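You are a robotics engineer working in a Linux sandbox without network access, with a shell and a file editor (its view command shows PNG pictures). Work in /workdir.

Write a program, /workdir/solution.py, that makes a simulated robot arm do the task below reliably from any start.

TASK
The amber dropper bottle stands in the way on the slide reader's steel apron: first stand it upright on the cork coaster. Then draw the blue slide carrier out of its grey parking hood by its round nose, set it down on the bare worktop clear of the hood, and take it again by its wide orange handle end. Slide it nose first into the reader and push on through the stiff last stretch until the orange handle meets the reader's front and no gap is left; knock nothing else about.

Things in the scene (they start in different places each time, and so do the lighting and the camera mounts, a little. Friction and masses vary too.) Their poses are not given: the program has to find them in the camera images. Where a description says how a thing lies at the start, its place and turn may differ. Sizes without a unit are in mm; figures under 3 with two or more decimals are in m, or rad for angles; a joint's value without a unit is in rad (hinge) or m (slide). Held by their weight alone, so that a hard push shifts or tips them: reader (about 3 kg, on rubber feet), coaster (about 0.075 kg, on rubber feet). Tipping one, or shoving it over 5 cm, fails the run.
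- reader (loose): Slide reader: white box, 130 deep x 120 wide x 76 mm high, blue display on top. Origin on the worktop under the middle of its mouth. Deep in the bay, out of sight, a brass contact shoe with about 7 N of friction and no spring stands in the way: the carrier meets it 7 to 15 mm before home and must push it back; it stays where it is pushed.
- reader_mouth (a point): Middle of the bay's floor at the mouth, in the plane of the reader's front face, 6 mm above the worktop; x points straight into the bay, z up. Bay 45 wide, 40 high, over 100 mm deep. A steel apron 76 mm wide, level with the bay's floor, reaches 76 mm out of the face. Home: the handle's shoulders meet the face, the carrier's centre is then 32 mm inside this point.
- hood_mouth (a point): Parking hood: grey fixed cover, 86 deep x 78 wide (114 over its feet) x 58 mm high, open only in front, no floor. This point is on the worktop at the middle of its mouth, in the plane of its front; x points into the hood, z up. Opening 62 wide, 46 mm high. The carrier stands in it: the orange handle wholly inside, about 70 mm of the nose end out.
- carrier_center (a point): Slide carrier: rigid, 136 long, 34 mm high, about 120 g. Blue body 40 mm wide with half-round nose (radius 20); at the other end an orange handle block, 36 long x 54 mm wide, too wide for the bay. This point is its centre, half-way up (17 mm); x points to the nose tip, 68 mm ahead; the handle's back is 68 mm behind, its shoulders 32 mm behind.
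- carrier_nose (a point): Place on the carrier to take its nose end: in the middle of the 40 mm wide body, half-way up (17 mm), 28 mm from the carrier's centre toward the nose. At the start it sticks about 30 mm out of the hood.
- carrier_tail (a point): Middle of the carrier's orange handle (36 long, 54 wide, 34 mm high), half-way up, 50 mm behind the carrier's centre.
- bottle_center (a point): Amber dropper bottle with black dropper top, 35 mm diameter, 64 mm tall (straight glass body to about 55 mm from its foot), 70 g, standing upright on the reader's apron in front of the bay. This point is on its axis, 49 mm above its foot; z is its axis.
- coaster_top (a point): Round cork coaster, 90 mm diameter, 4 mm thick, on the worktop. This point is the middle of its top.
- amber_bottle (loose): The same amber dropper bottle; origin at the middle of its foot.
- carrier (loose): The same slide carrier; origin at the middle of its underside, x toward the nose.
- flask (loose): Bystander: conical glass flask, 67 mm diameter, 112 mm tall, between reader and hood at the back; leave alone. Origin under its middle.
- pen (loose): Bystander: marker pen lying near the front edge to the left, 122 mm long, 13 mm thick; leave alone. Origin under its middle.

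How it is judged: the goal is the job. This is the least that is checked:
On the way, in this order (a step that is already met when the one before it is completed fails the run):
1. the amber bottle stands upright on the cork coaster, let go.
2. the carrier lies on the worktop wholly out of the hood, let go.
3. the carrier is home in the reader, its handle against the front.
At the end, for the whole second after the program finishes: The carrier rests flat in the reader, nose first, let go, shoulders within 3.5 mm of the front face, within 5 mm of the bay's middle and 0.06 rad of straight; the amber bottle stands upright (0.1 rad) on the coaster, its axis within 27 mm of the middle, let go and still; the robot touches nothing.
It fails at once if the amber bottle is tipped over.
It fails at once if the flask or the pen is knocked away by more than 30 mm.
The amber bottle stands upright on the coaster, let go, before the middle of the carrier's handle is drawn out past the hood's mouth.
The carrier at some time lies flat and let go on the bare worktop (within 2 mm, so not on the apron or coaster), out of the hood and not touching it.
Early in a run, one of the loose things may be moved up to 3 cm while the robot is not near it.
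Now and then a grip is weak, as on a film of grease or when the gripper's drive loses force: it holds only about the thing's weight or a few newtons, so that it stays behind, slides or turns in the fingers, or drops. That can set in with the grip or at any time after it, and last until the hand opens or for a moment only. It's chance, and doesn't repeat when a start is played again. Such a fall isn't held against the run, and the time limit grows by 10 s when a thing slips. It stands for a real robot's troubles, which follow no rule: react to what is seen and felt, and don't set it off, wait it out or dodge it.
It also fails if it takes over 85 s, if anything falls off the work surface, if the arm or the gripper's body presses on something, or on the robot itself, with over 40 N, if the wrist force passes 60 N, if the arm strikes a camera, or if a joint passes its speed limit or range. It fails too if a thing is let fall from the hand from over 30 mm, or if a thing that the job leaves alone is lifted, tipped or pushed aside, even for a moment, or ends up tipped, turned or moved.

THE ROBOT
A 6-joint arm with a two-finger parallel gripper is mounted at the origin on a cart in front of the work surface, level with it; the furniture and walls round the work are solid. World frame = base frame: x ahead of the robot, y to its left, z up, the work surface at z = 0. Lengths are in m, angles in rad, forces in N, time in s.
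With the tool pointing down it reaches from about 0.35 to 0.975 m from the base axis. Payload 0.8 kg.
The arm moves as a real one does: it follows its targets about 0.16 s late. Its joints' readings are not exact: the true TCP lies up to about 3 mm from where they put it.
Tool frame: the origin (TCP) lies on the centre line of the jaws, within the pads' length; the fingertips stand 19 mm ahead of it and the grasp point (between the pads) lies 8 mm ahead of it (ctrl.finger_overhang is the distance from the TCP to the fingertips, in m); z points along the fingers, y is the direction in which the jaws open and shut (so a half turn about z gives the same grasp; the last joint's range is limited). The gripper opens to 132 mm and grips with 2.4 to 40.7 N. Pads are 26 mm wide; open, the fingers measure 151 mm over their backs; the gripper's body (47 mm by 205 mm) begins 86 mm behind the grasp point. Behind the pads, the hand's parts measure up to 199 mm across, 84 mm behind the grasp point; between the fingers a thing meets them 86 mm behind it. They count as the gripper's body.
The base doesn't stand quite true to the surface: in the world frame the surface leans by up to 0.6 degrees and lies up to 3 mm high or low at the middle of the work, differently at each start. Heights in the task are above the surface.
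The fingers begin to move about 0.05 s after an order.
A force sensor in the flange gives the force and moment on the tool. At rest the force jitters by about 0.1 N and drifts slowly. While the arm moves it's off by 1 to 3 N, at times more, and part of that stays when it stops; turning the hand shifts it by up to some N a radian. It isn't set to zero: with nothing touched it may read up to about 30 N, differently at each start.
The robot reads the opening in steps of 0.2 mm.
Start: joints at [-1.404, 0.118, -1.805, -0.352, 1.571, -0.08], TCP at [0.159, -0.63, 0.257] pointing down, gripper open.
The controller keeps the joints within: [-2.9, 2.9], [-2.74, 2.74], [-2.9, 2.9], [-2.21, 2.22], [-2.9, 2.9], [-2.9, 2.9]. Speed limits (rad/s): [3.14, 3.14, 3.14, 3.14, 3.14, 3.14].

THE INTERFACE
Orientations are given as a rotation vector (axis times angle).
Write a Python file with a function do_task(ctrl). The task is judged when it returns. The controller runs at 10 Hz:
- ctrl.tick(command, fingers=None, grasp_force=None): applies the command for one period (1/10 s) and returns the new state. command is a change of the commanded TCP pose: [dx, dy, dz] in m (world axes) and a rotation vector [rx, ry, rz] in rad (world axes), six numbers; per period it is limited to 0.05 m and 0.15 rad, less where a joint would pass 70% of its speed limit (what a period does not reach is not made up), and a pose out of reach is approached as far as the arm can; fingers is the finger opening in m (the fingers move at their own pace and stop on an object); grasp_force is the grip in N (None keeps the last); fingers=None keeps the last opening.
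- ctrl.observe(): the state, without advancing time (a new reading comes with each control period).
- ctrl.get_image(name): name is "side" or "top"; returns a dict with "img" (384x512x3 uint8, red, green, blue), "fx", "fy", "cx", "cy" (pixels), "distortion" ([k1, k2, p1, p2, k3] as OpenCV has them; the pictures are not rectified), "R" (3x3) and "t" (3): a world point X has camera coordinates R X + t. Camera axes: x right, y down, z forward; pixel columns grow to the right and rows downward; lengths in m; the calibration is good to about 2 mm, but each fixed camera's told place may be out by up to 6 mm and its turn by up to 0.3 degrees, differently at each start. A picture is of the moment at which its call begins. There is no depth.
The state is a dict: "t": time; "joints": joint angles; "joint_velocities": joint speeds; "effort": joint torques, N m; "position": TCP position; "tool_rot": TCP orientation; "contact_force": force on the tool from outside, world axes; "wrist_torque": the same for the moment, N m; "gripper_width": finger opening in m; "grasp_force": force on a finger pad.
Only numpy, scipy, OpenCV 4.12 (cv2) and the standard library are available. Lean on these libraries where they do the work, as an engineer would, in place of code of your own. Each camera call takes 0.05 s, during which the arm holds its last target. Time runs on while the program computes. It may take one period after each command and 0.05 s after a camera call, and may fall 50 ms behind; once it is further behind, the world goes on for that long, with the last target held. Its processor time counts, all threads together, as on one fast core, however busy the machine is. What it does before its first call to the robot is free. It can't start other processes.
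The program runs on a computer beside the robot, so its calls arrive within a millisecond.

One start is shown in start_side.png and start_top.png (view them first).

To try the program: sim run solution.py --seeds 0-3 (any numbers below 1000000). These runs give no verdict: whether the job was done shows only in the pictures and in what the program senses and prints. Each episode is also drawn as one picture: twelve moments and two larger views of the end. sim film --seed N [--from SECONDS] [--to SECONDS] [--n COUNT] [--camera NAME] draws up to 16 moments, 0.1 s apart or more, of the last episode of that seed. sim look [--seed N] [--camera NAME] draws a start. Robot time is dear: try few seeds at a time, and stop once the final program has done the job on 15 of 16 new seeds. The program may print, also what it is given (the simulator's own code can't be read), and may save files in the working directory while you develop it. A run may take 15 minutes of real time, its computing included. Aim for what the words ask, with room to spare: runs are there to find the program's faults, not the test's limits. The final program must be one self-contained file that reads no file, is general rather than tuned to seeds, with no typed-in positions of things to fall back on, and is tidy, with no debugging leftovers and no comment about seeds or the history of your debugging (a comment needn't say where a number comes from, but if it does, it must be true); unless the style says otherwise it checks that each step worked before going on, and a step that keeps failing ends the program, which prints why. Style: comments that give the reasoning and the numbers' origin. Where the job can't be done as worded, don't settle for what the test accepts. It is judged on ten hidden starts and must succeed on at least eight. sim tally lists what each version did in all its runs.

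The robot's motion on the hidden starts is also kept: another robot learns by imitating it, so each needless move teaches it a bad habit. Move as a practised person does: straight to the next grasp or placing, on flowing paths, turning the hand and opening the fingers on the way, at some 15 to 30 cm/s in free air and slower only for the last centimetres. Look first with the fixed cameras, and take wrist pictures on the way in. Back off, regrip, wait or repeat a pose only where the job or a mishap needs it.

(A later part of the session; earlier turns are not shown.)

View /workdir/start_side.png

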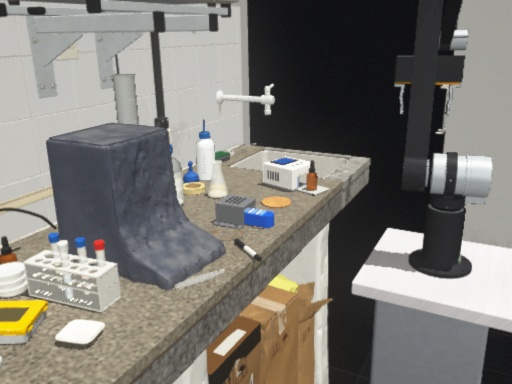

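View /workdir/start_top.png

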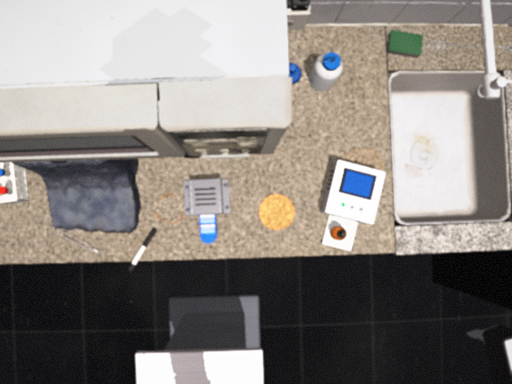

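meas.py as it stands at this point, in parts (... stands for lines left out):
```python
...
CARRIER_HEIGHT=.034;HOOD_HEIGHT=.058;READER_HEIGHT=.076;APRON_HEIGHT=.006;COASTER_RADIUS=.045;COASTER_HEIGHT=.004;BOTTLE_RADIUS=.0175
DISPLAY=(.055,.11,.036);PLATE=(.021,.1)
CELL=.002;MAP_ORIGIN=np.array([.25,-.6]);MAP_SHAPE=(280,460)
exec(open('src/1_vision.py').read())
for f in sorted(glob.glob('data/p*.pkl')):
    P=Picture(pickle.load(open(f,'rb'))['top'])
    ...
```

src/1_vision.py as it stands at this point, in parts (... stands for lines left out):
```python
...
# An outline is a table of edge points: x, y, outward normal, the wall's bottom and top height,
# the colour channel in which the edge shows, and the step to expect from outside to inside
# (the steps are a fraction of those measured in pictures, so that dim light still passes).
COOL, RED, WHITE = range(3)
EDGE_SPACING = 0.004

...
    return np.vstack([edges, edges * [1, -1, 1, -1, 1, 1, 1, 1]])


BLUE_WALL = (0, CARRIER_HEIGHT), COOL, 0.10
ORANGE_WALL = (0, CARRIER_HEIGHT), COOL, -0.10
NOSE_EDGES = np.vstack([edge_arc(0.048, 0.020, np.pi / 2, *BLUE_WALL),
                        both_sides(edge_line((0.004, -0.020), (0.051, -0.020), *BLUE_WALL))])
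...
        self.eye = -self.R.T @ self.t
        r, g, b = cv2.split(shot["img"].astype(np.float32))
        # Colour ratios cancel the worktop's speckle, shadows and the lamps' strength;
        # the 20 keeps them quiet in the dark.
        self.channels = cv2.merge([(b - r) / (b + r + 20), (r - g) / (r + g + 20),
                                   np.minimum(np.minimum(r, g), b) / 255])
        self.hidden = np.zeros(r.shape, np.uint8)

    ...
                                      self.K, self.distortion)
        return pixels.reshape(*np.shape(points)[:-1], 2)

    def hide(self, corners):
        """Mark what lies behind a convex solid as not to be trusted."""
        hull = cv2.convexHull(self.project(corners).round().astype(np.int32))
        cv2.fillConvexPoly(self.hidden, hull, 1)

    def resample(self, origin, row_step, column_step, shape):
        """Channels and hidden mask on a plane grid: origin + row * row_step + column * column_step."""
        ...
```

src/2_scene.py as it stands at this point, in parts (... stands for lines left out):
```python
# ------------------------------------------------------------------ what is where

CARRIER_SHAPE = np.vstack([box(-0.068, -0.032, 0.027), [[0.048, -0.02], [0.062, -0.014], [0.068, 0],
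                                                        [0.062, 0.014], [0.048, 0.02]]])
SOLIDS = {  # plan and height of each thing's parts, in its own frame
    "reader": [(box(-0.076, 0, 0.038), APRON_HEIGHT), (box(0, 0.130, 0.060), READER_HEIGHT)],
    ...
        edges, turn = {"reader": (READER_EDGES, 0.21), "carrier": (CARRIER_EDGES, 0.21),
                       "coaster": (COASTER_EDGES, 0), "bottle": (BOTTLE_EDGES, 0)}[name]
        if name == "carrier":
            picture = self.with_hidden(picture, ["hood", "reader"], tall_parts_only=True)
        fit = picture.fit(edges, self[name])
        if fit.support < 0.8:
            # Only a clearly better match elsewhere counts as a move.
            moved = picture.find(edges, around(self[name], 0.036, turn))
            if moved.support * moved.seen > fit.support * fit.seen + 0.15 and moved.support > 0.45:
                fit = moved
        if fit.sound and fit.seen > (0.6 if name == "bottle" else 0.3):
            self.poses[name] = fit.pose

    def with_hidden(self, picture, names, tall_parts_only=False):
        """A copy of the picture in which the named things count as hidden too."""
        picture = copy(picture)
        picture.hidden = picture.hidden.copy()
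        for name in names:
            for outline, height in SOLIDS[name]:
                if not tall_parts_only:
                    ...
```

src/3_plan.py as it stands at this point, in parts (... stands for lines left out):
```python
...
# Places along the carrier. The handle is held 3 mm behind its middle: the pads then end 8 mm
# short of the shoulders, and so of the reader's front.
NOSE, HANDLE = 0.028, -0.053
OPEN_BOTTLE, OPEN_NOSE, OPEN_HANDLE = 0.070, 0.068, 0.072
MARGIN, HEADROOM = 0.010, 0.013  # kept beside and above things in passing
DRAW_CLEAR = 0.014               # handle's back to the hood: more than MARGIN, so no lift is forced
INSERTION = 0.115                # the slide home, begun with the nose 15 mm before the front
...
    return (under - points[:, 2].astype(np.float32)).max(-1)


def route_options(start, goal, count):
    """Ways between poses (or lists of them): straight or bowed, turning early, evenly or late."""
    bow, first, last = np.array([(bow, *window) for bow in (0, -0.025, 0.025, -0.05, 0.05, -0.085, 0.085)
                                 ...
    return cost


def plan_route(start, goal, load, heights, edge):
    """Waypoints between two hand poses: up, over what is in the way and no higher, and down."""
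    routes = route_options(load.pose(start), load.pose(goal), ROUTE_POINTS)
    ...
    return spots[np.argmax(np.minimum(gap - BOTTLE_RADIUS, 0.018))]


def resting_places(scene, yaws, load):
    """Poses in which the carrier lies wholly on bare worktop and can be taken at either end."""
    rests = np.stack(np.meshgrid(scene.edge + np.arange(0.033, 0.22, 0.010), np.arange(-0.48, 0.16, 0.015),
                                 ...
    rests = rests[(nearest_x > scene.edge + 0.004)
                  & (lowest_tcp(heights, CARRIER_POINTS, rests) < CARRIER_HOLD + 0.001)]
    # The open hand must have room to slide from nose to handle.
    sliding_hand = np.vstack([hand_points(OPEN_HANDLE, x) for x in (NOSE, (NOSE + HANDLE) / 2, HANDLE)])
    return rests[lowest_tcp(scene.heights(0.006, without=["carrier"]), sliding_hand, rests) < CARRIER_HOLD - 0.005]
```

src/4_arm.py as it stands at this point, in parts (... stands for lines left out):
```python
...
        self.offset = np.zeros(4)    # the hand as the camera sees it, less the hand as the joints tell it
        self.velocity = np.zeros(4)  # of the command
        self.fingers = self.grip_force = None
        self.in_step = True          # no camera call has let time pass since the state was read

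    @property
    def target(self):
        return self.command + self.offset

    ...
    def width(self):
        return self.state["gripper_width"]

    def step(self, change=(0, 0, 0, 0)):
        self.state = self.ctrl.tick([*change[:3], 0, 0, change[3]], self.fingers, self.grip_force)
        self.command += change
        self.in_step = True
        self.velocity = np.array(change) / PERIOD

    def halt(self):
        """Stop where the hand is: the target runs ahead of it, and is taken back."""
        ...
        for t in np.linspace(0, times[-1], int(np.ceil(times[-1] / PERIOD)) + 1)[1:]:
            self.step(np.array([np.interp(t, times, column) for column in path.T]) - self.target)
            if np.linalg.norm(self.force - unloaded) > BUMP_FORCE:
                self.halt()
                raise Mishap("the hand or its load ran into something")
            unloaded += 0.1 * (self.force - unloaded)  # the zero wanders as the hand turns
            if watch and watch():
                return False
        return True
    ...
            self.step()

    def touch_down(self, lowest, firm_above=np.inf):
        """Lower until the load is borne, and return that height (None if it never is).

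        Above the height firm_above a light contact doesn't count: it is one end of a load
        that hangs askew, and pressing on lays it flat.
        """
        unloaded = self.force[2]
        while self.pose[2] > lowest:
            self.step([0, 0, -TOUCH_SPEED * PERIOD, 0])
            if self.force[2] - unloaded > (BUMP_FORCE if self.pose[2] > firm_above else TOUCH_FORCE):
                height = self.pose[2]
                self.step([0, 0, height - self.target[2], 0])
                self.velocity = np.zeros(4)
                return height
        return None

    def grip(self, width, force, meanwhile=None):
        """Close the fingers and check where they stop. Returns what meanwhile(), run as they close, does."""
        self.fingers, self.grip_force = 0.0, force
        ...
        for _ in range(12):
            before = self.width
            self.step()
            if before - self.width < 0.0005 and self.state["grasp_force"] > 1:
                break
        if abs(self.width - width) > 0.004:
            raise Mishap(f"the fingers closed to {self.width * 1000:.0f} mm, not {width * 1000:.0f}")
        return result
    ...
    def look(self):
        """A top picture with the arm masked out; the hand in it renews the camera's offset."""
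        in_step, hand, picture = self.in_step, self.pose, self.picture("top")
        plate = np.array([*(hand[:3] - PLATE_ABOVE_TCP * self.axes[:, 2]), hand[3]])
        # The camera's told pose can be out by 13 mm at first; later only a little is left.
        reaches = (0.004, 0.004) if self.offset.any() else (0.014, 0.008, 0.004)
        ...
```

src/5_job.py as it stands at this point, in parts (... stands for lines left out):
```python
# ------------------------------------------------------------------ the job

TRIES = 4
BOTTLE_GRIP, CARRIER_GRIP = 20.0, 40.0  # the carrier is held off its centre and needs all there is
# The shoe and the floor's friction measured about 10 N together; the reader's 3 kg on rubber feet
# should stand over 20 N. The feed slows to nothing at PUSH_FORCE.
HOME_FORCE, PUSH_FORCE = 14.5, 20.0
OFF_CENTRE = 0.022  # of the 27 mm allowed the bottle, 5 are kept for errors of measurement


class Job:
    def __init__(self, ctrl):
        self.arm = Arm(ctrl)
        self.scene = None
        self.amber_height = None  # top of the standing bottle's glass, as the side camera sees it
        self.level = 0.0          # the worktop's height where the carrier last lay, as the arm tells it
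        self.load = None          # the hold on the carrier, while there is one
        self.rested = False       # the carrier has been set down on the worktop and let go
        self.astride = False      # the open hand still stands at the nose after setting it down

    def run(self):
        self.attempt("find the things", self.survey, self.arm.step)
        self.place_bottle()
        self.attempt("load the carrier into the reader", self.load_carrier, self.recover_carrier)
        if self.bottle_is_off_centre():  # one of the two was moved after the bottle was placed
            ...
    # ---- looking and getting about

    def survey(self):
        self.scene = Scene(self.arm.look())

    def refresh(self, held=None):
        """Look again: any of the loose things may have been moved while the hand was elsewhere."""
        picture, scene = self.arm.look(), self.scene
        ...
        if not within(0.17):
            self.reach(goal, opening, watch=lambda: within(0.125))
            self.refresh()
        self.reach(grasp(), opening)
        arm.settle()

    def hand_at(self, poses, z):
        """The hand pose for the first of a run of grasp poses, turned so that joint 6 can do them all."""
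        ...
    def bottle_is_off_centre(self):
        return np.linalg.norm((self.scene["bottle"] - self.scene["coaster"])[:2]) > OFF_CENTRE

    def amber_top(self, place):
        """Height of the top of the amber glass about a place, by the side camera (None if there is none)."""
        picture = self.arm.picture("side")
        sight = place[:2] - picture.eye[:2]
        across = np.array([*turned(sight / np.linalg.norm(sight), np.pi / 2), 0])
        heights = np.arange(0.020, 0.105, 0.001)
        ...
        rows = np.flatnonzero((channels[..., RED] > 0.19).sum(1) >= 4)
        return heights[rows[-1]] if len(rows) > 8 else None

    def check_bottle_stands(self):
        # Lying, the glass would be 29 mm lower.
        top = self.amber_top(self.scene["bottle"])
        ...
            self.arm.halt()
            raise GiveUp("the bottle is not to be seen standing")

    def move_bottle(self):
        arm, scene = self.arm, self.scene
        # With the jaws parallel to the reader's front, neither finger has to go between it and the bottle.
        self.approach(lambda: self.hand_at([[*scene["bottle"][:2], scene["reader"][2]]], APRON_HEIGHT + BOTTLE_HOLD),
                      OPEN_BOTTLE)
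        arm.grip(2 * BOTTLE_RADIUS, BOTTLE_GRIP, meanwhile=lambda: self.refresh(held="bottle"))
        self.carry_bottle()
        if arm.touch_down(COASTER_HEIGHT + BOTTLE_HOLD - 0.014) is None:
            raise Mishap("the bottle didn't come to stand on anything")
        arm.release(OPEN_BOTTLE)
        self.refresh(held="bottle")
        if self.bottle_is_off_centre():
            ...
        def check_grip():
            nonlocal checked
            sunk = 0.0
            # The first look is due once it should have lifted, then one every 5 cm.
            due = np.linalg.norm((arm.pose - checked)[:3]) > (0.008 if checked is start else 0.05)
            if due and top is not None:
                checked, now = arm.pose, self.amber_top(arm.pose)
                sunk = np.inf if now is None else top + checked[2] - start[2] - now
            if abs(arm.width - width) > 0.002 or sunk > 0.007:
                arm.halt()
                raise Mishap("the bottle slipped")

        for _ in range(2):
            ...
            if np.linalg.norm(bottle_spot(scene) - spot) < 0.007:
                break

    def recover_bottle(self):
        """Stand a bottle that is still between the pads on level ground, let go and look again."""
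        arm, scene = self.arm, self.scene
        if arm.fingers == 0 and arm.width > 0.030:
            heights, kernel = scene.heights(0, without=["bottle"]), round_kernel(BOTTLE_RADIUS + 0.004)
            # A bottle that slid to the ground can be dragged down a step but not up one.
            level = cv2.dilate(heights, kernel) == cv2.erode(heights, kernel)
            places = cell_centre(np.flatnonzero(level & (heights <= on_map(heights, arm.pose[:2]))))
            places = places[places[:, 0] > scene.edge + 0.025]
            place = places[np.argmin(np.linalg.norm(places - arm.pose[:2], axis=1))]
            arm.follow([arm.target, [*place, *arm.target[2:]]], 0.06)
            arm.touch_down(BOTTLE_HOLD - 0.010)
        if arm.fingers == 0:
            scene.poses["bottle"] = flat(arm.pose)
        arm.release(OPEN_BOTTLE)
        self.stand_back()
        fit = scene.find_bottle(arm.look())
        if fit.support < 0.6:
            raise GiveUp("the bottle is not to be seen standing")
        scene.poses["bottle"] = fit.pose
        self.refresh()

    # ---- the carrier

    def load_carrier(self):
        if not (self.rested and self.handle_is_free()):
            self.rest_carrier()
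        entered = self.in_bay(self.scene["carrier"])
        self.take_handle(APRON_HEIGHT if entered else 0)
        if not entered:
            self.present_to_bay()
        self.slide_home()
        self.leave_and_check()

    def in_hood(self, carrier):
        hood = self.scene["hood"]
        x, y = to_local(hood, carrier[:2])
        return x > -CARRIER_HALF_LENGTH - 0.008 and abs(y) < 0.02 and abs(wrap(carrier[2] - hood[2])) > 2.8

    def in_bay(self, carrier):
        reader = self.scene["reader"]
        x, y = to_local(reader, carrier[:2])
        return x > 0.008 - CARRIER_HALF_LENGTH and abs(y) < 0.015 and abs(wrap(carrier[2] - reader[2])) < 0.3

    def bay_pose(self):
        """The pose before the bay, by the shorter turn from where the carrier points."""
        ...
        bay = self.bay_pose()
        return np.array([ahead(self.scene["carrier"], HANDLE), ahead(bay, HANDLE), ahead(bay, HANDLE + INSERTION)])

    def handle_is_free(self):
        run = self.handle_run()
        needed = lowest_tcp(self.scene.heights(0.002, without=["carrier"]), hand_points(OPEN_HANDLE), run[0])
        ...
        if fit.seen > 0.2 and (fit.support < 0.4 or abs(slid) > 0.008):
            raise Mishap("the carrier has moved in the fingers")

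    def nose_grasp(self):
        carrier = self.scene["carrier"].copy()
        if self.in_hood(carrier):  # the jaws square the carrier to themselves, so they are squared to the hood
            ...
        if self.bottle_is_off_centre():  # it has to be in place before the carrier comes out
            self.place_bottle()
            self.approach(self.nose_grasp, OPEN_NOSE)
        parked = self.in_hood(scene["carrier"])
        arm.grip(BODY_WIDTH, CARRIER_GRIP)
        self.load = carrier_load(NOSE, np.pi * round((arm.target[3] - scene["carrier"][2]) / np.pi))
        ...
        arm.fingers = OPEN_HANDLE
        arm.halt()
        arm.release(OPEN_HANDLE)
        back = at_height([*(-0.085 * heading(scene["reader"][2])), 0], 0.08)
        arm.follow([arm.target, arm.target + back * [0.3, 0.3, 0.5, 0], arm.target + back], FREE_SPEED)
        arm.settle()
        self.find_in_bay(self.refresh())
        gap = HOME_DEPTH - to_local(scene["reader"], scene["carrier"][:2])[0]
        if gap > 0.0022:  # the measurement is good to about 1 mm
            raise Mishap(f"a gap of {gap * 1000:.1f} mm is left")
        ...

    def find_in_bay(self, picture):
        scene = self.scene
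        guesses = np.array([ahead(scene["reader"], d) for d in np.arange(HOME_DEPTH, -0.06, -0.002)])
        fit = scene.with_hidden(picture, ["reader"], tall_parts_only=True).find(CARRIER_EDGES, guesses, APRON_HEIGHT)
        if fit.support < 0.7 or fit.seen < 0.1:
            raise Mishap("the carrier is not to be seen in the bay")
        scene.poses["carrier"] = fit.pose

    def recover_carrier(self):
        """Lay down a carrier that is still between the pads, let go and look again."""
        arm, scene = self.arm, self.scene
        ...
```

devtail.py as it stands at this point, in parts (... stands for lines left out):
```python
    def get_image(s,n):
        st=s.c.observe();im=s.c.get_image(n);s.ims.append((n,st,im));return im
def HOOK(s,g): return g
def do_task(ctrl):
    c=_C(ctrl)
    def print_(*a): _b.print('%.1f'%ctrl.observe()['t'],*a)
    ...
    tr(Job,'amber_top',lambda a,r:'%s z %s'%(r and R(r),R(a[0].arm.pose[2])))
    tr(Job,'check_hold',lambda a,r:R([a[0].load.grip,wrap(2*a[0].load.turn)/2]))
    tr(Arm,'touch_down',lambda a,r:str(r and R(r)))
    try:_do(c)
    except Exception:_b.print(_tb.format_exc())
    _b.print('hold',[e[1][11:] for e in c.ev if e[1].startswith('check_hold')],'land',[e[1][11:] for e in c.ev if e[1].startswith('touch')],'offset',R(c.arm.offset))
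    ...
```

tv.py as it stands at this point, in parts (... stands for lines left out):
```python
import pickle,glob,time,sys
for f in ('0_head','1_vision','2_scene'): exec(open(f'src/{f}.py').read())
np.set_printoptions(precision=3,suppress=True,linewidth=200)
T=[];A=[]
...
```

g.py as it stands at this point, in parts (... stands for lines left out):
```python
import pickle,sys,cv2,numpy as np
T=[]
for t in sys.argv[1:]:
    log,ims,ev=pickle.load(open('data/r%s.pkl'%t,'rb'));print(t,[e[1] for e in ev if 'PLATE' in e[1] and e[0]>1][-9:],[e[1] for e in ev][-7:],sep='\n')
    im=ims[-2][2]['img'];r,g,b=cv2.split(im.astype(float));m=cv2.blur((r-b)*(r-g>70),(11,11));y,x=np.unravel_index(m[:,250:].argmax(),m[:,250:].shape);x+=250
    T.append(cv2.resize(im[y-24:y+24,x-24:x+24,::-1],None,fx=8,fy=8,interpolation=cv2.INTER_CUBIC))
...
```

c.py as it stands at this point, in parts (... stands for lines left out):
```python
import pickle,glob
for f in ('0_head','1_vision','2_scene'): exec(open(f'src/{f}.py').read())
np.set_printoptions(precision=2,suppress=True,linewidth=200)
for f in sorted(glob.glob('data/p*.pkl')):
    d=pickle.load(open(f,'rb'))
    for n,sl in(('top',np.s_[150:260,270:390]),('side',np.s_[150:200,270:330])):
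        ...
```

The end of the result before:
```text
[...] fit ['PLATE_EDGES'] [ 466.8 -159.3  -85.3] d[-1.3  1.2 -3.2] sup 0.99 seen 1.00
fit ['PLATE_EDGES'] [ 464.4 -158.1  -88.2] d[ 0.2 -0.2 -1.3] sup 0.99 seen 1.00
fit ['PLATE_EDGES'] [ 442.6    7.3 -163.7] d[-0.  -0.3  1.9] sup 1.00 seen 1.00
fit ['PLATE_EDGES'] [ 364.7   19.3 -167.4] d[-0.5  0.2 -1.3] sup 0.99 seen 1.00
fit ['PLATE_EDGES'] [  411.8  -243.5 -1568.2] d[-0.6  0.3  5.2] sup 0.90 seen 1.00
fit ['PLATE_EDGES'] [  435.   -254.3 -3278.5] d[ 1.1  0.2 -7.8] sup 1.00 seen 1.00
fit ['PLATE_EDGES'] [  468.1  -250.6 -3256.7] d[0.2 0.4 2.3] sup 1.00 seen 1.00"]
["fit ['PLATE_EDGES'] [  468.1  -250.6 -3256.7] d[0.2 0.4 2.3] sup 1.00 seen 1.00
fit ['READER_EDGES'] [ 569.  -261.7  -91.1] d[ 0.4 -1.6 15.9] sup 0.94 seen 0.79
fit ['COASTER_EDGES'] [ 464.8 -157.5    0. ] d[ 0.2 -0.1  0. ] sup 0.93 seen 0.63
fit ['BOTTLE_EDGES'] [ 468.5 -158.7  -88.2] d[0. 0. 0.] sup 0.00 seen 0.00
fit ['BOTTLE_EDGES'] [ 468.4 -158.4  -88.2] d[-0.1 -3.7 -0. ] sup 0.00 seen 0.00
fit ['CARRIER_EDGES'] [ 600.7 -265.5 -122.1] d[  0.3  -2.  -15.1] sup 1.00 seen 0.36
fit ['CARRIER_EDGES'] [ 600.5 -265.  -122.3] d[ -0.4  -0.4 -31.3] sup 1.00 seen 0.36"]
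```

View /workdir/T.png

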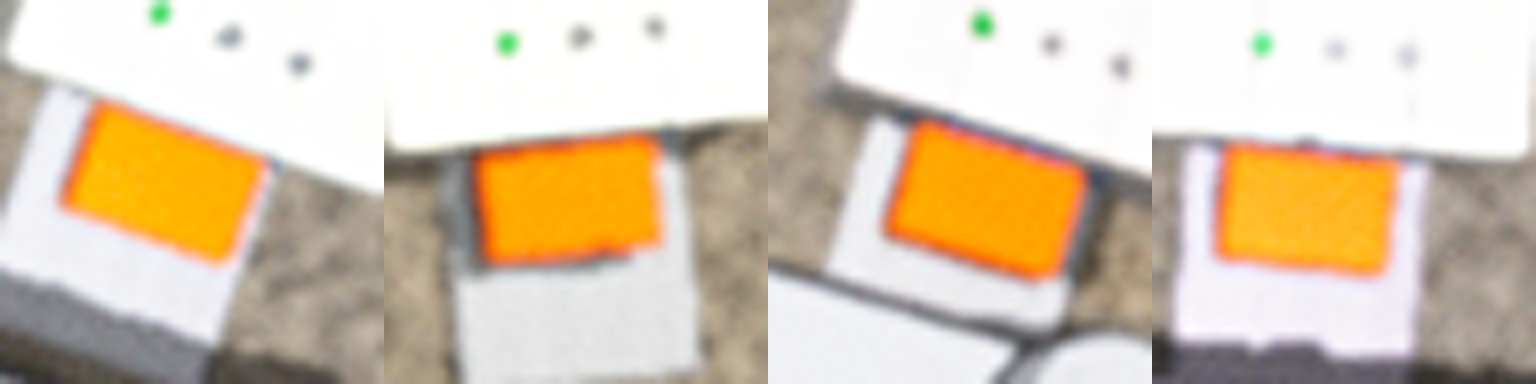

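```bash
cd /workdir; python3 - <<'E'
p='src/1_vision.py';s=open(p).read()
s=s.replace("COOL, RED, WHITE = range(3)","COOL, RED, WHITE, BLUE = range(4)")
s=s.replace("(0, CARRIER_HEIGHT), COOL, 0.10","(0, CARRIER_HEIGHT), BLUE, 0.10").replace("(0, CARRIER_HEIGHT), COOL, -0.10","(0, CARRIER_HEIGHT), BLUE, -0.12")
s=s.replace('''        # the 20 keeps them quiet in the dark.''','''        # the 20 keeps them quiet in the dark. The plain difference suits strong colours better:
        # a shadow beside an edge doesn't shift it.''').replace("np.minimum(np.minimum(r, g), b) / 255])","np.minimum(np.minimum(r, g), b) / 255, (b - r) / 255])")
s=s.replace('''    def hide(self, corners):
        """Mark what lies behind a convex solid as not to be trusted."""
        hull = cv2.convexHull(self.project(corners).round().astype(np.int32))
        cv2.fillConvexPoly(self.hidden, hull, 1)
''','''    def silhouette(self, corners, shift=(0, 0)):
        """The pixels covered by a convex solid."""
        hull = cv2.convexHull((self.project(corners) + shift).round().astype(np.int32))
        return cv2.fillConvexPoly(np.zeros_like(self.hidden), hull, 1)

    def hide(self, corners):
        """Mark what lies behind a convex solid as not to be trusted."""
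        self.hidden = self.hidden | self.silhouette(corners)
''')
open(p,'w').write(s)

p='src/2_scene.py';s=open(p).read()
s=s.replace("        picture.hidden = picture.hidden.copy()\n","")
s=s.replace('''CARRIER_SHAPE = np.vstack([box(-0.068, -0.032, 0.027), [[0.048, -0.02], [0.062, -0.014], [0.068, 0],
                                                        [0.062, 0.014], [0.048, 0.02]]])''','''NOSE_SHAPE = 0.020 * heading(np.linspace(-np.pi / 2, np.pi / 2, 7)) + [0.048, 0]
BLUE_SHAPE = np.vstack([NOSE_SHAPE, [[-0.032, 0.020], [-0.032, -0.020]]])
CARRIER_SHAPE = np.vstack([NOSE_SHAPE, box(-0.068, -0.032, 0.027)])''')
s=s.replace('''            picture = self.with_hidden(picture, ["hood", "reader"], tall_parts_only=True)
        fit = picture.fit(edges, self[name])''','''            picture = self.with_hidden(picture, ["hood", "reader"], tall_parts_only=True)
        elif name == "reader":
            picture = self.with_hidden(picture, ["carrier"])
        fit = picture.fit(edges, self[name])''')
s=s.replace('''        if fit.sound and fit.seen > (0.6 if name == "bottle" else 0.3):
''','''        # A partial view is worse than the earlier full one, unless the thing has really moved.
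        news = fit.seen > 0.85 or np.linalg.norm((fit.pose - self[name]) * [1, 1, 0.07]) > 0.002
        if news and fit.sound and fit.seen > (0.6 if name == "bottle" else 0.3):
''')
s=s.rstrip()+'''


class SideView:
    """What the side camera tells of heights, to which the top camera is blind."""

    def __init__(self, picture, carrier):
        # This camera's told pose is out too: the parked carrier's blue wall shows by how many pixels.
        shape = to_world(carrier, np.vstack([NOSE_SHAPE, [[0.005, 0.020], [0.005, -0.020]]]))
        whole = picture.silhouette(prism(shape, 0, CARRIER_HEIGHT))
        wall = whole & ~picture.silhouette(prism(shape, CARRIER_HEIGHT, CARRIER_HEIGHT))
        rim = cv2.dilate(whole, np.ones((5, 5), np.uint8))
        x, y, w, h = cv2.boundingRect(rim)
        template = (wall.astype(np.float32) - (rim - whole))[y:y + h, x:x + w]
        blue = self.blue(picture)[y - 7:y + h + 7, x - 7:x + w + 7].astype(np.float32)
        self.shift = np.array(cv2.minMaxLoc(cv2.matchTemplate(blue, template, cv2.TM_CCORR))[3]) - 7

    @staticmethod
    def blue(picture):
        """The carrier's walls measured over 0.5 in COOL; the opening drops lines one pixel thin."""
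        mask = (picture.channels[..., COOL] > 0.3).astype(np.uint8)
        return cv2.dilate(cv2.erode(mask, np.ones((2, 2), np.uint8)), np.ones((2, 2), np.uint8), anchor=(0, 0))

    def blue_below(self, picture, carrier, lift, reader):
        """Pixels of blue over 7 mm below a carrier held level at this height: they mean that it sags."""
        shape = to_world(carrier, BLUE_SHAPE)
        held, below, display = (picture.silhouette(solid, self.shift) for solid in (
            prism(shape, lift - 0.004, lift + CARRIER_HEIGHT), prism(shape, max(lift - 0.05, -0.003), lift),
            prism(to_world(reader, box(0.05, 0.12, 0.045)), READER_HEIGHT - 0.004, DISPLAY_HEIGHT + 0.004)))
        held = cv2.dilate(held, np.ones((3, 3), np.uint8))  # a pixel is about 3 mm
        return int((self.blue(picture) & below & ~held & ~display).sum())

    @staticmethod
    def amber_top(picture, place):
        """Height of the top of the amber glass about a place, or None if there is none."""
        sight = place[:2] - picture.eye[:2]
        across = np.array([*turned(sight / np.linalg.norm(sight), np.pi / 2), 0])
        heights = np.arange(0.020, 0.105, 0.001)
        channels, _ = picture.resample([*place[:2], heights[0]] - 0.028 * across, [0, 0, 0.001],
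                                       0.001 * across, (len(heights), 57))
        # In this camera amber measured 0.24 to 0.32 in RED, and lit cork under 0.18.
        rows = np.flatnonzero((channels[..., RED] > 0.19).sum(1) >= 4)
        return heights[rows[-1]] if len(rows) > 8 else None


'''
open(p,'w').write(s)

p='src/3_plan.py';s=open(p).read()
s=s.replace("MARGIN, HEADROOM = 0.010, 0.013","MARGIN, HEADROOM = 0.010, 0.014")
a=s.index("def route_options");b=s.index("def plan_route")
s=s[:a]+'''# A route's shape: how far it bows sideways near its start and near its end, and the part of it
# in which it turns.
ROUTE_SHAPES = np.array([(*bow, *turning) for bow in (
    (0, 0), (-0.025, -0.025), (0.025, 0.025), (-0.05, -0.05), (0.05, 0.05), (-0.085, -0.085), (0.085, 0.085),
    (-0.07, 0), (0.07, 0), (0, -0.07), (0, 0.07)) for turning in ((0, 1), (0, 0.5), (0.5, 1))])


def route_options(start, goal, count):
    """Routes of all the shapes between two poses (or lists of poses)."""
    early, late, first, last = ROUTE_SHAPES.T[..., None]
    start, goal = (np.asarray(pose, float)[..., None, None, :] for pose in (start, goal))
    u, span = np.linspace(0, 1, count), goal - start
    sideways = heading(np.arctan2(span[..., 1], span[..., 0]) + np.pi / 2)
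    bow = 4 * u * (1 - u) * (early * (1 - u) + late * u)
    places = start[..., :2] + u[:, None] * span[..., :2] + bow[..., None] * sideways
    yaws = start[..., 2] + span[..., 2] * np.clip((u - first) / (last - first), 0, 1)
    return np.concatenate([places, yaws[..., None]], -1)


def route_costs(routes, load, heights, edge):
    """Travel, plus what it is worth going round to avoid each kind of risk."""
    hands = load.hand(routes)
    cost = np.linalg.norm(np.diff(hands, axis=-2) * [1, 1, TURN_LENGTH], axis=-1).sum(-1)
    cost += 30 * np.maximum(INNER_REACH - np.hypot(hands[..., 0], hands[..., 1]), 0).max(-1)
    lift = lowest_tcp(heights, load.points, routes) + load.points[:, 2].min()
    if not load.can_fall:
        return cost + 0.25 * (lift.max(-1) + lift.mean(-1))
    # A load that slips does harm where it is high or has anything under it, and is lost beyond the edge.
    return (cost + 3 * (lift.max(-1) + lift.mean(-1)) + 0.25 * (lift > 0.001).mean(-1)
            + 25 * np.maximum(edge + 0.022 - routes[..., 0], 0).mean(-1))


'''+s[b:]
a=s.index("def resting_places")
s=s[:a]+'''def on_bare_worktop(heights, carriers):
    return lowest_tcp(heights, CARRIER_POINTS, carriers) < CARRIER_HOLD + 0.001


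def hand_fits(heights, carriers, places):
    """Whether the open hand clears everything at these places along a carrier lying on the worktop."""
    points = np.vstack([hand_points(OPEN_HANDLE, x) for x in places])
    return lowest_tcp(heights, points, carriers) < CARRIER_HOLD - 0.005


def fit_to_lie(scene, rests, load, places):
    """Those of the poses at which the load can be set down and the hand then used at the places."""
    heights = scene.heights(MARGIN, without=["carrier"])
    rests = rests[(on_map(heights, rests[:, :2]) == 0) & (rests[:, 0] > scene.edge + 0.022)
                  & (np.abs(joint_6(load.hand(rests))) < YAW_LIMIT)]
    rests = rests[on_bare_worktop(heights, rests)]
    return rests[hand_fits(scene.heights(0.006, without=["carrier"]), rests, places)]


def choose_rest(scene, start, load):
    """Where to set the carrier down between its two grips, for the shortest and lowest carrying."""
    goal = before_bay(scene)
    # In all the carrier turns by about half a turn. Clockwise, joint 6 mostly has the range for it.
    goal[2] = start[2] - (start[2] - goal[2] + 0.8) % (2 * np.pi) + 0.8
    low, high = np.sort([goal[2], start[2]]) * 8 / np.pi
    rests = np.stack(np.meshgrid(scene.edge + np.arange(0.033, 0.22, 0.010), np.arange(-0.48, 0.16, 0.015),
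                                 np.pi / 8 * np.arange(np.floor(low), np.ceil(high) + 1)), -1).reshape(-1, 3)
    # Nothing of it may overhang the edge, and joint 6 must have the range for the second carry.
    rests = rests[(turned(CARRIER_SHAPE, rests[:, None, 2])[..., 0] + rests[:, :1]).min(1) > scene.edge + 0.004]
    first, last = joint_6(ahead(rests, HANDLE)), joint_6(ahead(goal, HANDLE + INSERTION))
    rests = rests[np.any([np.maximum(abs(first + k), abs(last + k)) < YAW_LIMIT - 0.03
                          for k in np.pi * np.arange(-3, 4)], axis=0)]
    rests = fit_to_lie(scene, rests, load, NOSE_TO_HANDLE)
    if not len(rests):
        raise GiveUp("there is no room on the worktop to set the carrier down")
    # Routing is the dear part: a spread of the places with the least detour is routed coarsely,
    # and the best eight of those finely.
    detour = sum(np.linalg.norm((rests - end) * [1, 1, TURN_LENGTH], axis=1) for end in (start, goal))
    rests = rests[np.argsort(detour)][np.unique((len(rests) * np.linspace(0, 0.9, 50) ** 2).astype(int))]
    heights = scene.heights(MARGIN, without=["carrier"])
    for count, keep in ((12, 8), (ROUTE_POINTS, 1)):
        there = route_costs(route_options(start, rests, count), load, heights, scene.edge)
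        onward = route_costs(route_options(rests, goal, count), carrier_load(HANDLE), heights, scene.edge)
        rests = rests[np.argsort(there.min(1) + onward.min(1))[:keep]]
    return rests[0]


'''
s=s.replace("OPEN_BOTTLE, OPEN_NOSE, OPEN_HANDLE = 0.070, 0.068, 0.072","NOSE_TO_HANDLE = NOSE, (NOSE + HANDLE) / 2, HANDLE\nOPEN_BOTTLE, OPEN_CARRIER = 0.070, 0.072").replace("OPEN_HANDLE","OPEN_CARRIER")
open(p,'w').write(s)

p='src/4_arm.py';s=open(p).read()
a=s.index("        plate = np.array(")
s=s[:a]+'''        wrist = np.array([*hand[:2], self.state["joints"][0]])

        def hide(frame, outline, low, high):
            picture.hide(prism(to_world(frame, outline), hand[2] + low, hand[2] + high))

        # The extents of wrist and forearm were read off the pictures, generously.
        hide(wrist, box(-0.15, 0.028, 0.032), PLATE_ABOVE_TCP, 0.26)
        hide(wrist, box(-0.40, -0.12, 0.075) - [0, 0.035], PLATE_ABOVE_TCP, 0.34)
        plate = np.array([*(hand[:3] - PLATE_ABOVE_TCP * self.axes[:, 2]), hand[3]])
        # The camera's told pose can be out by 13 mm at first; later only a little is left.
        reaches = (0.004, 0.004) if self.offset.any() else (0.014, 0.008, 0.004)
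        fit = picture.fit(PLATE_EDGES, flat(plate), plate[2], reaches)
        if in_step and fit.support > 0.7 and fit.seen > 0.75:
            self.offset += at_height(fit.pose - flat(plate), 0)
        hide(flat(self.pose), box(-0.015, 0.015, self.width / 2 + 0.012), -TIPS_AHEAD, PALM_BEHIND)
        hide(flat(self.pose), box(-0.026, 0.026, 0.106), PALM_BEHIND, PLATE_ABOVE_TCP)
        return picture


'''
s=s.replace('''        self.in_step = True
        self.velocity =''','''        self.in_step = True
        weak = self.fingers == 0 and self.state["grasp_force"] < 0.7 * self.grip_force
        self.weak_for = self.weak_for + 1 if weak else 0
        self.velocity =''').replace("        self.in_step = True          #","        self.weak_for = 0            # periods for which the grip has been short of its force\n        self.in_step = True          #")
s=s.replace('''        if abs(self.width - width) > 0.004:''','''        self.weak_for = 0
        if abs(self.width - width) > 0.004:''').replace('''before - self.width < 0.0005 and self.state["grasp_force"] > 1''','''before - self.width < 0.0005''')
s=s.replace('''    def step(self,''','''    @property
    def holds_something(self):
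        return self.fingers == 0 and self.width > 0.030

    def step(self,''')
s=s.replace('''and return that height (None if it never is).

        Above''','''and return that height.

        In a weak grip the load yields before anything is felt: then it stops at the lowest height,
        which keeps the fingertips off the ground, and returns None. Above''').replace('''Above the height firm_above a light contact doesn't count: it is one end of a load
        that hangs askew, and pressing on lays it flat.''','''Above firm_above a light
        contact doesn't count: it is one end of a load that hangs askew, and pressing on lays it flat.''')
s=s.replace('''            self.step([0, 0, -TOUCH_SPEED * PERIOD, 0])''','''            self.step([0, 0, -TOUCH_SPEED * PERIOD * (2 if self.pose[2] > firm_above + 0.008 else 1), 0])''')
s=s.replace('''        return None

    def grip''','''        self.halt()
        return None

    def grip''')
open(p,'w').write(s)

p='src/5_job.py';s=open(p).read()
s=s.replace("OPEN_HANDLE","OPEN_CARRIER").replace("OPEN_NOSE","OPEN_CARRIER")
a=s.index("TRIES = 4");b=s.index("    def run(self)")
s=s[:a]+'''TRIES = 6
BOTTLE_GRIP, CARRIER_GRIP = 20.0, 40.0  # the carrier is held off its centre and needs all there is
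WEAK_PERIODS = 3    # a grip short of its force for this long is given up for a fresh one
OFF_CENTRE = 0.022  # of the 27 mm allowed the bottle, 5 are kept for errors of measurement
# Pushing the shoe measured 8 to 11 N, and the reader can slide from about 13 N. So the stop is told
# by a rise over the shoe's force at the right depth. The feed slows to nothing at PUSH_LIMIT.
HOME_FORCE, HOME_RISE, PUSH_LIMIT = 11.5, 2.5, 20.0


class Job:
    def __init__(self, ctrl):
        self.arm = Arm(ctrl)
        self.scene = self.side = None
        self.amber_height = None  # top of the standing bottle's glass, as the side camera sees it
        self.level = 0.0          # the worktop's height where the carrier last lay, as the arm tells it
        self.load = None          # the hold on the carrier, while there is one
        self.rest = None          # where it is to lie between its two grips
        self.rested = False       # it has lain there, let go

'''+s[b:]
s=s.replace('''        self.scene = Scene(self.arm.look())
''','''        self.scene = Scene(self.arm.look())
        self.side = SideView(self.arm.picture("side"), self.scene["carrier"])
''')
s=s.replace('''        self.reach(grasp(), opening)
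        arm.settle()
''','''        goal = grasp()
        if self.can_slide_to(goal):
            arm.follow([arm.target, goal], FREE_SPEED)
        else:
            self.reach(goal, opening)
        arm.settle()

    def can_slide_to(self, goal):
        """Whether the open fingers already stand either side of the thing, with a free way along it."""
        start = self.arm.target
        along, aside = to_local(flat(start), goal[:2])
        if abs(along) > 0.1 or abs(aside) > 0.009 or abs(goal[3] - start[3]) > 0.1 or abs(goal[2] - start[2]) > 0.015:
            return False
        way = flat(np.linspace(start, goal, 6))
        needed = lowest_tcp(self.scene.heights(0, without=["carrier"]), hand_points(OPEN_CARRIER), way)
        return abs(along) < 0.01 or needed.max() < goal[2] - self.level - 0.004
''')
a=s.index("    def amber_top");b=s.index("    def check_bottle_stands")
s=s[:a]+'''    def amber_top(self, place):
        return self.side.amber_top(self.arm.picture("side"), place)

'''+s[b:]
a=s.index("    def move_bottle");b=s.index("        arm.grip(2 *")
s=s[:a]+'''    def ground_under(self, place):
        return min(float(on_map(self.scene.heights(0, without=["bottle"]), place[:2])), APRON_HEIGHT)

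    def bottle_grasp(self):
        # With the jaws parallel to the reader's front, neither finger has to go between it and the bottle.
        bottle = self.scene["bottle"]
        return self.hand_at([[*bottle[:2], self.scene["reader"][2]]], self.ground_under(bottle) + BOTTLE_HOLD)

    def move_bottle(self):
        arm = self.arm
        self.approach(self.bottle_grasp, OPEN_BOTTLE)
'''+s[b:]
s=s.replace('''        if arm.touch_down(COASTER_HEIGHT + BOTTLE_HOLD - 0.014) is None:
            raise Mishap("the bottle didn't come to stand on anything")
''','''        arm.touch_down(COASTER_HEIGHT + BOTTLE_HOLD - 0.007)
''')
s=s.replace('''            due = np.linalg.norm((arm.pose - checked)[:3]) > (0.008 if checked is start else 0.05)
            if due and top is not None:''','''            due = np.linalg.norm((arm.pose - checked)[:3]) > (0.008 if checked is start else 0.05)
            if (due or arm.weak_for) and top is not None:''').replace("then one every 5 cm.","then one every 5 cm or on a dip in the grip.")
s=s.replace('''            if abs(arm.width - width) > 0.002 or sunk > 0.007:
                arm.halt()
                raise Mishap("the bottle slipped")''','''            if abs(arm.width - width) > 0.002 or sunk > 0.007 or arm.weak_for >= WEAK_PERIODS:
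                arm.halt()
                raise Mishap("the grip on the bottle gave way")''')
a=s.index("    def recover_bottle");b=s.index("    # ---- the carrier")
s=s[:a]+'''    def recover_bottle(self):
        """Stand a bottle that is still between the pads on level ground; else withdraw and look for it."""
        arm, scene = self.arm, self.scene
        if arm.holds_something:
            heights, kernel = scene.heights(0, without=["bottle"]), round_kernel(BOTTLE_RADIUS + 0.004)
            # A bottle that slid to the ground can be dragged down a step but not up one.
            level = cv2.dilate(heights, kernel) == cv2.erode(heights, kernel)
            places = cell_centre(np.flatnonzero(level & (heights <= on_map(heights, arm.pose[:2]))))
            places = places[places[:, 0] > scene.edge + 0.025]
            place = places[np.argmin(np.linalg.norm(places - arm.pose[:2], axis=1))]
            arm.follow([arm.target, [*place, *arm.target[2:]]], 0.08)
            arm.touch_down(self.ground_under(place) + BOTTLE_HOLD - 0.004)
            scene.poses["bottle"] = flat(arm.pose)
            arm.release(OPEN_BOTTLE)
            if (self.amber_top(arm.pose) or 0) > (self.amber_height or np.inf) - 0.012:
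                return  # it stands between the open fingers, ready for a fresh grip
        arm.release(OPEN_BOTTLE)
        self.stand_back()
        fit = scene.find_bottle(arm.look())
        if fit.support < 0.6:
            raise GiveUp("the bottle is not to be seen standing")
        scene.poses["bottle"] = fit.pose
        self.refresh()

'''+s[b:]
a=s.index("    def load_carrier");b=s.index("    def in_hood")
s=s[:a]+'''    def load_carrier(self):
        """Carry on from wherever the carrier lies: after a slip that can be anywhere on its way."""
        if not self.lies_ready():
            self.rest_carrier()
        entered = self.in_bay(self.scene["carrier"])
        unloaded = self.take_handle(APRON_HEIGHT if entered else 0)
        if not entered:
            unloaded = self.present_to_bay()
        self.slide_home(unloaded)
        self.leave_and_check()

    def lies_ready(self):
        """Whether the carrier has had its rest on the worktop and can now be taken by the handle."""
        carrier, heights = self.scene["carrier"], self.scene.heights(0.002, without=["carrier"])
        self.rested |= bool(on_bare_worktop(heights, carrier))
        return self.rested and (self.in_bay(carrier) or (
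            lowest_tcp(heights, hand_points(OPEN_CARRIER, HANDLE), carrier) < CARRIER_HOLD
            and half_turns_for(self.handle_run(), 0) is not None))

'''+s[b:]
s=s.replace("return x > -CARRIER_HALF_LENGTH - 0.008 and abs(y) < 0.02 and abs(wrap(carrier[2] - hood[2])) > 2.8","return x > -CARRIER_HALF_LENGTH - DRAW_CLEAR - 0.004 and abs(y) < 0.02 and abs(wrap(carrier[2] - hood[2])) > 2.9")
s=s.replace('''    def in_bay(self, carrier):
''','''    def in_bay(self, carrier, nose_depth=0.008):
''').replace("return x > 0.008 - CARRIER_HALF_LENGTH and","return x > nose_depth - CARRIER_HALF_LENGTH and")
a=s.index("    def handle_is_free");b=s.index("    def nose_grasp")
s=s[:a]+'''    def watch_carrier(self, in_the_open=True):
        """A watch for a move, that raises a mishap if the hold on the carrier is failing."""
        arm, width, next_look = self.arm, self.arm.width, 0.0

        def check():
            nonlocal next_look
            # The width changes if the carrier leaves the pads or twists between them.
            if abs(arm.width - width) > 0.004:
                arm.halt()
                raise Mishap("the carrier slipped from the fingers")
            if arm.weak_for >= WEAK_PERIODS:
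                raise Mishap("the grip on the carrier has gone weak")
            # A greasy grip keeps its force and width, and shows only in the carrier's sagging.
            lift = arm.pose[2] - CARRIER_HOLD - self.level
            if arm.weak_for:
                next_look = 0.0
            elif in_the_open and lift > 0.012 and arm.state["t"] > next_look:
                next_look = arm.state["t"] + 0.7
                if self.side.blue_below(arm.picture("side"), self.load.pose(arm.pose), lift, self.scene["reader"]) > 8:
                    raise Mishap("the carrier sags in the fingers")
        return check

    def check_hold(self, picture):
        """Find the carrier by its free end, which the hand doesn't hide, and so measure the hold."""
        arm, load, scene = self.arm, self.load, self.scene
        expected = load.pose(arm.pose)
        picture = scene.with_hidden(picture, ["hood", "reader"], tall_parts_only=True)
        guesses = np.array([ahead(expected, d) for d in sorted(np.arange(-0.04, 0.041, 0.002), key=abs)])
        fit = picture.find(CARRIER_EDGES, guesses, max(arm.pose[2] - CARRIER_HOLD - self.level, 0))
        if fit.seen > 0.2 and fit.support < 0.5:
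            raise Mishap("the carrier is not where the fingers had it")
        if fit.sound:
            free_end = -0.05 * np.sign(load.grip)
            slid, aside = to_local(expected, ahead(fit.pose, free_end)[:2]) - [free_end, 0]
            self.load = carrier_load(load.grip - slid, load.turn - aside / (free_end - load.grip))
            scene.poses["carrier"] = fit.pose
            if arm.holds_something and abs(slid) > 0.008:
                raise Mishap("the carrier has slid in the fingers")

'''+s[b:]
a=s.index("        parked = self.in_hood(scene");b=s.index("        back = at_height([*(-0.085")
s=s[:a]+'''        carrier = scene["carrier"]
        load = carrier_load(NOSE, np.pi * round((arm.target[3] - carrier[2]) / np.pi))
        parked = self.in_hood(carrier)
        start = drawn_out(scene, carrier) if parked else carrier
        self.rest = arm.grip(BODY_WIDTH, CARRIER_GRIP, meanwhile=lambda: choose_rest(scene, start, load))
        self.load = load
        if parked:
            self.draw_out()
            if not len(fit_to_lie(scene, self.rest[None], load, NOSE_TO_HANDLE)):  # something has been moved
                self.rest = choose_rest(scene, start, load)
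        self.travel(at_height(self.load.hand(self.rest), self.level + CARRIER_HOLD + 0.005), self.load,
                    CARRY_SPEED, ["carrier"], end_speed=TOUCH_SPEED, watch=self.watch_carrier())
        self.lay_down()
        if not self.lies_ready():
            raise Mishap("the carrier doesn't lie clear on the worktop")

    def draw_out(self):
        arm, watch = self.arm, self.watch_carrier(in_the_open=False)
        # Half of the hood's 12 mm of headroom takes the carrier over the coaster's rim.
        raised = arm.target + [0, 0, 0.006, 0]
        for _ in range(2):
            carrier = self.load.pose(arm.target)
            way = at_height(drawn_out(self.scene, carrier) - carrier, 0)
            if np.linalg.norm(way) < 0.004:
                break
            arm.follow([arm.target, raised, raised + way], DRAW_SPEED, watch=watch)
            self.refresh(held="carrier")
            raised = arm.target

    def lay_down(self):
        """Lower the carrier on to the worktop, let go and see how it lies."""
        arm, z = self.arm, self.level + CARRIER_HOLD
        # The worktop's lean and the arm's errors change its height by up to about 4 mm on the way.
        landed = arm.touch_down(z - 0.005, firm_above=z + 0.004)
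        if landed is not None and landed < z + 0.004:
            self.level = landed - CARRIER_HOLD
        arm.release(OPEN_CARRIER)
        self.refresh(held="carrier")
        self.load = None

    def take_handle(self, ground):
        """Grip the handle; returns the force sensor's reading with nothing touched."""
        arm = self.arm
        self.approach(lambda: self.hand_at(self.handle_run(), self.level + ground + CARRIER_HOLD), OPEN_CARRIER)
        unloaded = arm.force
        arm.grip(HANDLE_WIDTH, CARRIER_GRIP)
        self.load = carrier_load(HANDLE, arm.target[3] - self.scene["carrier"][2])
        return unloaded

    def present_to_bay(self):
        """Bring the carrier before the bay, just off the apron; returns the force reading before the touch."""
        arm, z = self.arm, self.level + APRON_HEIGHT + CARRIER_HOLD
        self.travel(at_height(self.load.hand(self.bay_pose()), z + 0.012), self.load, CARRY_SPEED, ["carrier"],
                    watch=self.watch_carrier())
        self.refresh(held="carrier")
        unloaded = arm.force
        arm.follow([arm.target, at_height(self.load.hand(self.bay_pose()), z + 0.003)], DRAW_SPEED, TOUCH_SPEED)
        landed = arm.touch_down(z - 0.006, firm_above=z + 0.006)
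        # It goes in 2 mm above the floor, a third of the bay's headroom. If no touch was felt the
        # grip is yielding, and the carrier rides in on the floor.
        arm.step([0, 0, (z if landed is None else landed + 0.002) - arm.target[2], 0])
        return unloaded

    def slide_home(self, unloaded):
        """Feed the carrier along the bay, yielding sideways and up, until the shoulders bear on the front."""
        arm, reader, width = self.arm, self.scene["reader"], self.arm.width
        inward, sideways = (np.array([*heading(reader[2] + a), 0]) for a in (0, np.pi / 2))
        speed, shoe = 0.0, []
        for _ in range(60):
            force, carrier = arm.force - unloaded, self.load.pose(arm.pose)
            push, to_go = -force @ inward, HOME_DEPTH - to_local(reader, carrier[:2])[0]
            if push > 4:
                shoe.append(push)
            home = to_go < 0.0035 and len(shoe) > 1 and push > max(HOME_FORCE, np.median(shoe) + HOME_RISE)
            stuck = len(shoe) > 2 and min(shoe[-3:]) > 0.75 * PUSH_LIMIT
            # A weak grip is kept until the carrier is far enough in to lie flat by itself.
            slipping = abs(arm.width - width) > 0.004 or (arm.weak_for >= WEAK_PERIODS and to_go < 0.08)
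            if home or stuck or slipping or to_go < -0.003:
                break  # which of these it was, the look afterwards will confirm
            # Gently until the nose is well in the mouth, and from where it may meet the shoe.
            limit = 0.06 if to_go > 0.095 else np.clip((to_go - 0.016) * 3.5, 0.028, 0.13)
            speed = min(speed + 0.05, limit, 0.04 * (1 - push / PUSH_LIMIT) if push > 4 else np.inf)
            # Give way to what exceeds the sensor's error; more so upwards, as the push dips the soft wrist.
            across = np.array([force @ sideways, force[2]])
            give = np.clip([0.00012, 0.0002] * (across - np.clip(across, -1.5, 1.5)), -0.001, 0.001)
            twist = np.clip(wrap(reader[2] - self.load.pose(arm.target)[2]), -0.02, 0.02)
            arm.step([*(speed * PERIOD * inward + give[0] * sideways + [0, 0, give[1]]), twist])
        # The wrist is wound up like a spring: take the push off before the fingers open.
        arm.halt()
        arm.step([*(-0.0002 * max(push, 0) * inward), 0])

    def leave_and_check(self):
        """Let go, draw back, and measure the gap between shoulders and front."""
        arm, scene = self.arm, self.scene
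        arm.release(OPEN_CARRIER + 0.006)
'''+s[b:]
s=s.replace('''at_height([*(-0.085 * heading(scene["reader"][2])), 0], 0.08)''','''at_height([*(-0.1 * heading(scene["reader"][2])), 0], 0.07)''')
s=s.replace('''        self.find_in_bay(self.refresh())
''','''        scene.poses["carrier"] = ahead(scene["reader"], HOME_DEPTH)
        self.find_in_bay(self.refresh())
        self.load = None
''').replace("np.arange(HOME_DEPTH, -0.06, -0.002)","np.arange(HOME_DEPTH, -0.08, -0.002)")
a=s.index("    def recover_carrier");b=s.index("def do_task")
s=s[:a]+'''    def take_to_refuge(self):
        """Bring a failing hold to the nearest place where the carrier will lie flat and not fall."""
        arm, scene, load = self.arm, self.scene, self.load
        held = load.pose(arm.target + 0.15 * arm.velocity)  # about where the hand can stop
        if self.in_hood(held):
            goal = ahead(held, -max(scene.edge + 0.022 - held[0], 0))
            arm.follow([arm.target, at_height(load.hand(goal), arm.target[2])], DRAW_SPEED)
        else:
            near = fit_to_lie(scene, around(held, 0.08, 0.35, 0.01), load, [load.grip])
            goal = at_height(load.hand(near[0] if len(near) else self.rest), self.level + CARRIER_HOLD + 0.008)
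            self.travel(goal, load, CARRY_SPEED, ["carrier"], end_speed=TOUCH_SPEED)

    def recover_carrier(self):
        """Lay down a carrier that is still between the pads; else withdraw and look for it."""
        arm, scene = self.arm, self.scene
        if self.load is None and arm.fingers != 0:
            arm.follow([arm.target, arm.target + [0, 0, 0.001, 0]], FREE_SPEED)
            return  # nothing was held, and the last look still stands
        if self.load and arm.holds_something:
            try:
                self.take_to_refuge()
            except Mishap as mishap:
                print(f"On the way to a safe place: {mishap}.")
            try:
                return self.lay_down()
            except Mishap as mishap:
                print(f"On laying it down: {mishap}.")
        if self.load:
            scene.poses["carrier"], self.load = self.load.pose(arm.pose), None
        arm.release(OPEN_CARRIER + 0.004)
        self.stand_back()
        picture = arm.look()
        scene.follow(picture, "reader")
        try:
            self.find_in_bay(picture)
        except Mishap:
            fit = scene.find_carrier(scene.with_hidden(picture, ["hood"], tall_parts_only=True), CARRIER_EDGES)
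            if fit.support < 0.55:
                raise GiveUp("the carrier is not to be seen lying flat") from None
            scene.poses["carrier"] = fit.pose
        self.refresh()


'''+s[b:]
s=s.replace('''            arm.follow([arm.target, arm.target + [0, 0, 0.001, 0]], FREE_SPEED)
''','')
s=s.replace("def in_bay(self, carrier, nose_depth=0.008)","def in_bay(self, carrier)").replace("x > nose_depth -","x > 0.008 -")
open(p,'w').write(s)
p='devtail.py';s=open(p).read()
s=s.replace("    try:_do(c)","    tr(SideView,'blue_below',lambda a,r:'%d/%.0f'%(r,a[3]*1e3))\n    tr(SideView,'__init__',lambda a,r:str(a[0].shift))\n    try:_do(c)")
s=s.replace("    L=c.log;","    _b.print('blue',[e[1][9:] for e in c.ev if e[1].startswith('__init')],' '.join(e[1][11:] for e in c.ev if e[1].startswith('blue')),'| amber',' '.join(e[1][10:].replace(' z ','@') for e in c.ev if e[1].startswith('amber')))\n    L=c.log;")
open(p,'w').write(s)
E
python3 tv.py | tail -4; python3 tp.py; cat > tg.py <<'E'
import pickle,glob
for f in ('0_head','1_vision','2_scene'): exec(open(f'src/{f}.py').read())
for t in '8138 4170 2663 3151 0020'.split():
    log,ims,ev=pickle.load(open('data/r%s.pkl'%t,'rb'));S=Scene(Picture(ims[0][2]));P=Picture(ims[-2][2]);S.poses['carrier']=ahead(S['reader'],.032);S.follow(P,'reader')
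    f=S.with_hidden(P,['reader'],True).find(CARRIER_EDGES,np.array([ahead(S['reader'],d) for d in np.arange(.032,-.06,-.002)]),.006)
    print(t,np.round(to_local(S['reader'],f.pose[:2])*1e3-[32,0],1),f.support)
for f in sorted(glob.glob('data/p*.pkl')):
    d=pickle.load(open(f,'rb'));S=Scene(Picture(d['top']));P=Picture(d['side']);V=SideView(P,S['carrier']);print(V.shift,[V.blue_below(P,S['carrier'],l*.001,S['reader']) for l in (0,3,5,7,9,12,15,20,40)])
E
python3 tg.py
```

```text
137 [0.942 0.436 1.    1.    0.971] [  2.     -0.     -0.    -39.887   9.967] [ 0.516 -0.191 -0.   ]
[  0.058   0.372   0.476  -0.427  -0.351   0.463  -0.164  -0.248   0.439  -0.288  -6.     -0.934  -0.026 -52.626 -14.578]
[  0.091   0.386   0.639  -0.216   0.087   0.651   0.063   0.247   0.634  -0.049   4.465   2.001   0.041 -31.418  11.561]
[0.57  0.572 0.573 0.573 0.578 0.581 0.582 0.602 0.619 0.634]
[[ 0.068  0.02   0.014  0.02  -3.142  0.    -0.01  -0.006]
 [ 0.085  0.02   0.014  0.02  -3.142  0.     0.003  0.014]
 [ 0.099  0.02   0.014  0.02  -3.142  0.     0.013  0.022]
 [ 0.109  0.02   0.014  0.02  -3.142  0.     0.022  0.029]
 [ 0.121  0.02   0.018  0.02  -3.142  0.     0.033  0.05 ]
 [ 0.128  0.02   0.072  0.12  -2.199  0.     0.043  0.073]
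 [ 0.151  0.02   0.12   0.12   0.     0.016  0.134  0.142]] (array([-3.142,  0.   ]), array([133,  15]))
8138 [-1.2 -2.9] 1.0
4170 [-1.9  2.1] 1.0
2663 [ 1.8 -1.6] 1.0
3151 [-0.6 -0.8] 1.0
0020 [-1.4 -3.9] 1.0
[1 2] [0, 0, 0, 0, 1, 28, 66, 111, 330]
[-2 -1] [0, 0, 0, 0, 10, 28, 70, 115, 331]
[ 1 -2] [0, 0, 0, 0, 7, 36, 66, 119, 336]
[-1  1] [0, 0, 0, 5, 7, 42, 74, 133, 364]
[-3 -2] [0, 0, 0, 11, 21, 54, 81, 127, 330]
[ 0 -1] [0, 0, 0, 0, 8, 49, 79, 120, 330]
[-1 -3] [0, 0, 0, 10, 28, 65, 96, 152, 377]
[-2 -2] [0, 0, 0, 7, 17, 56, 84, 129, 336]
```

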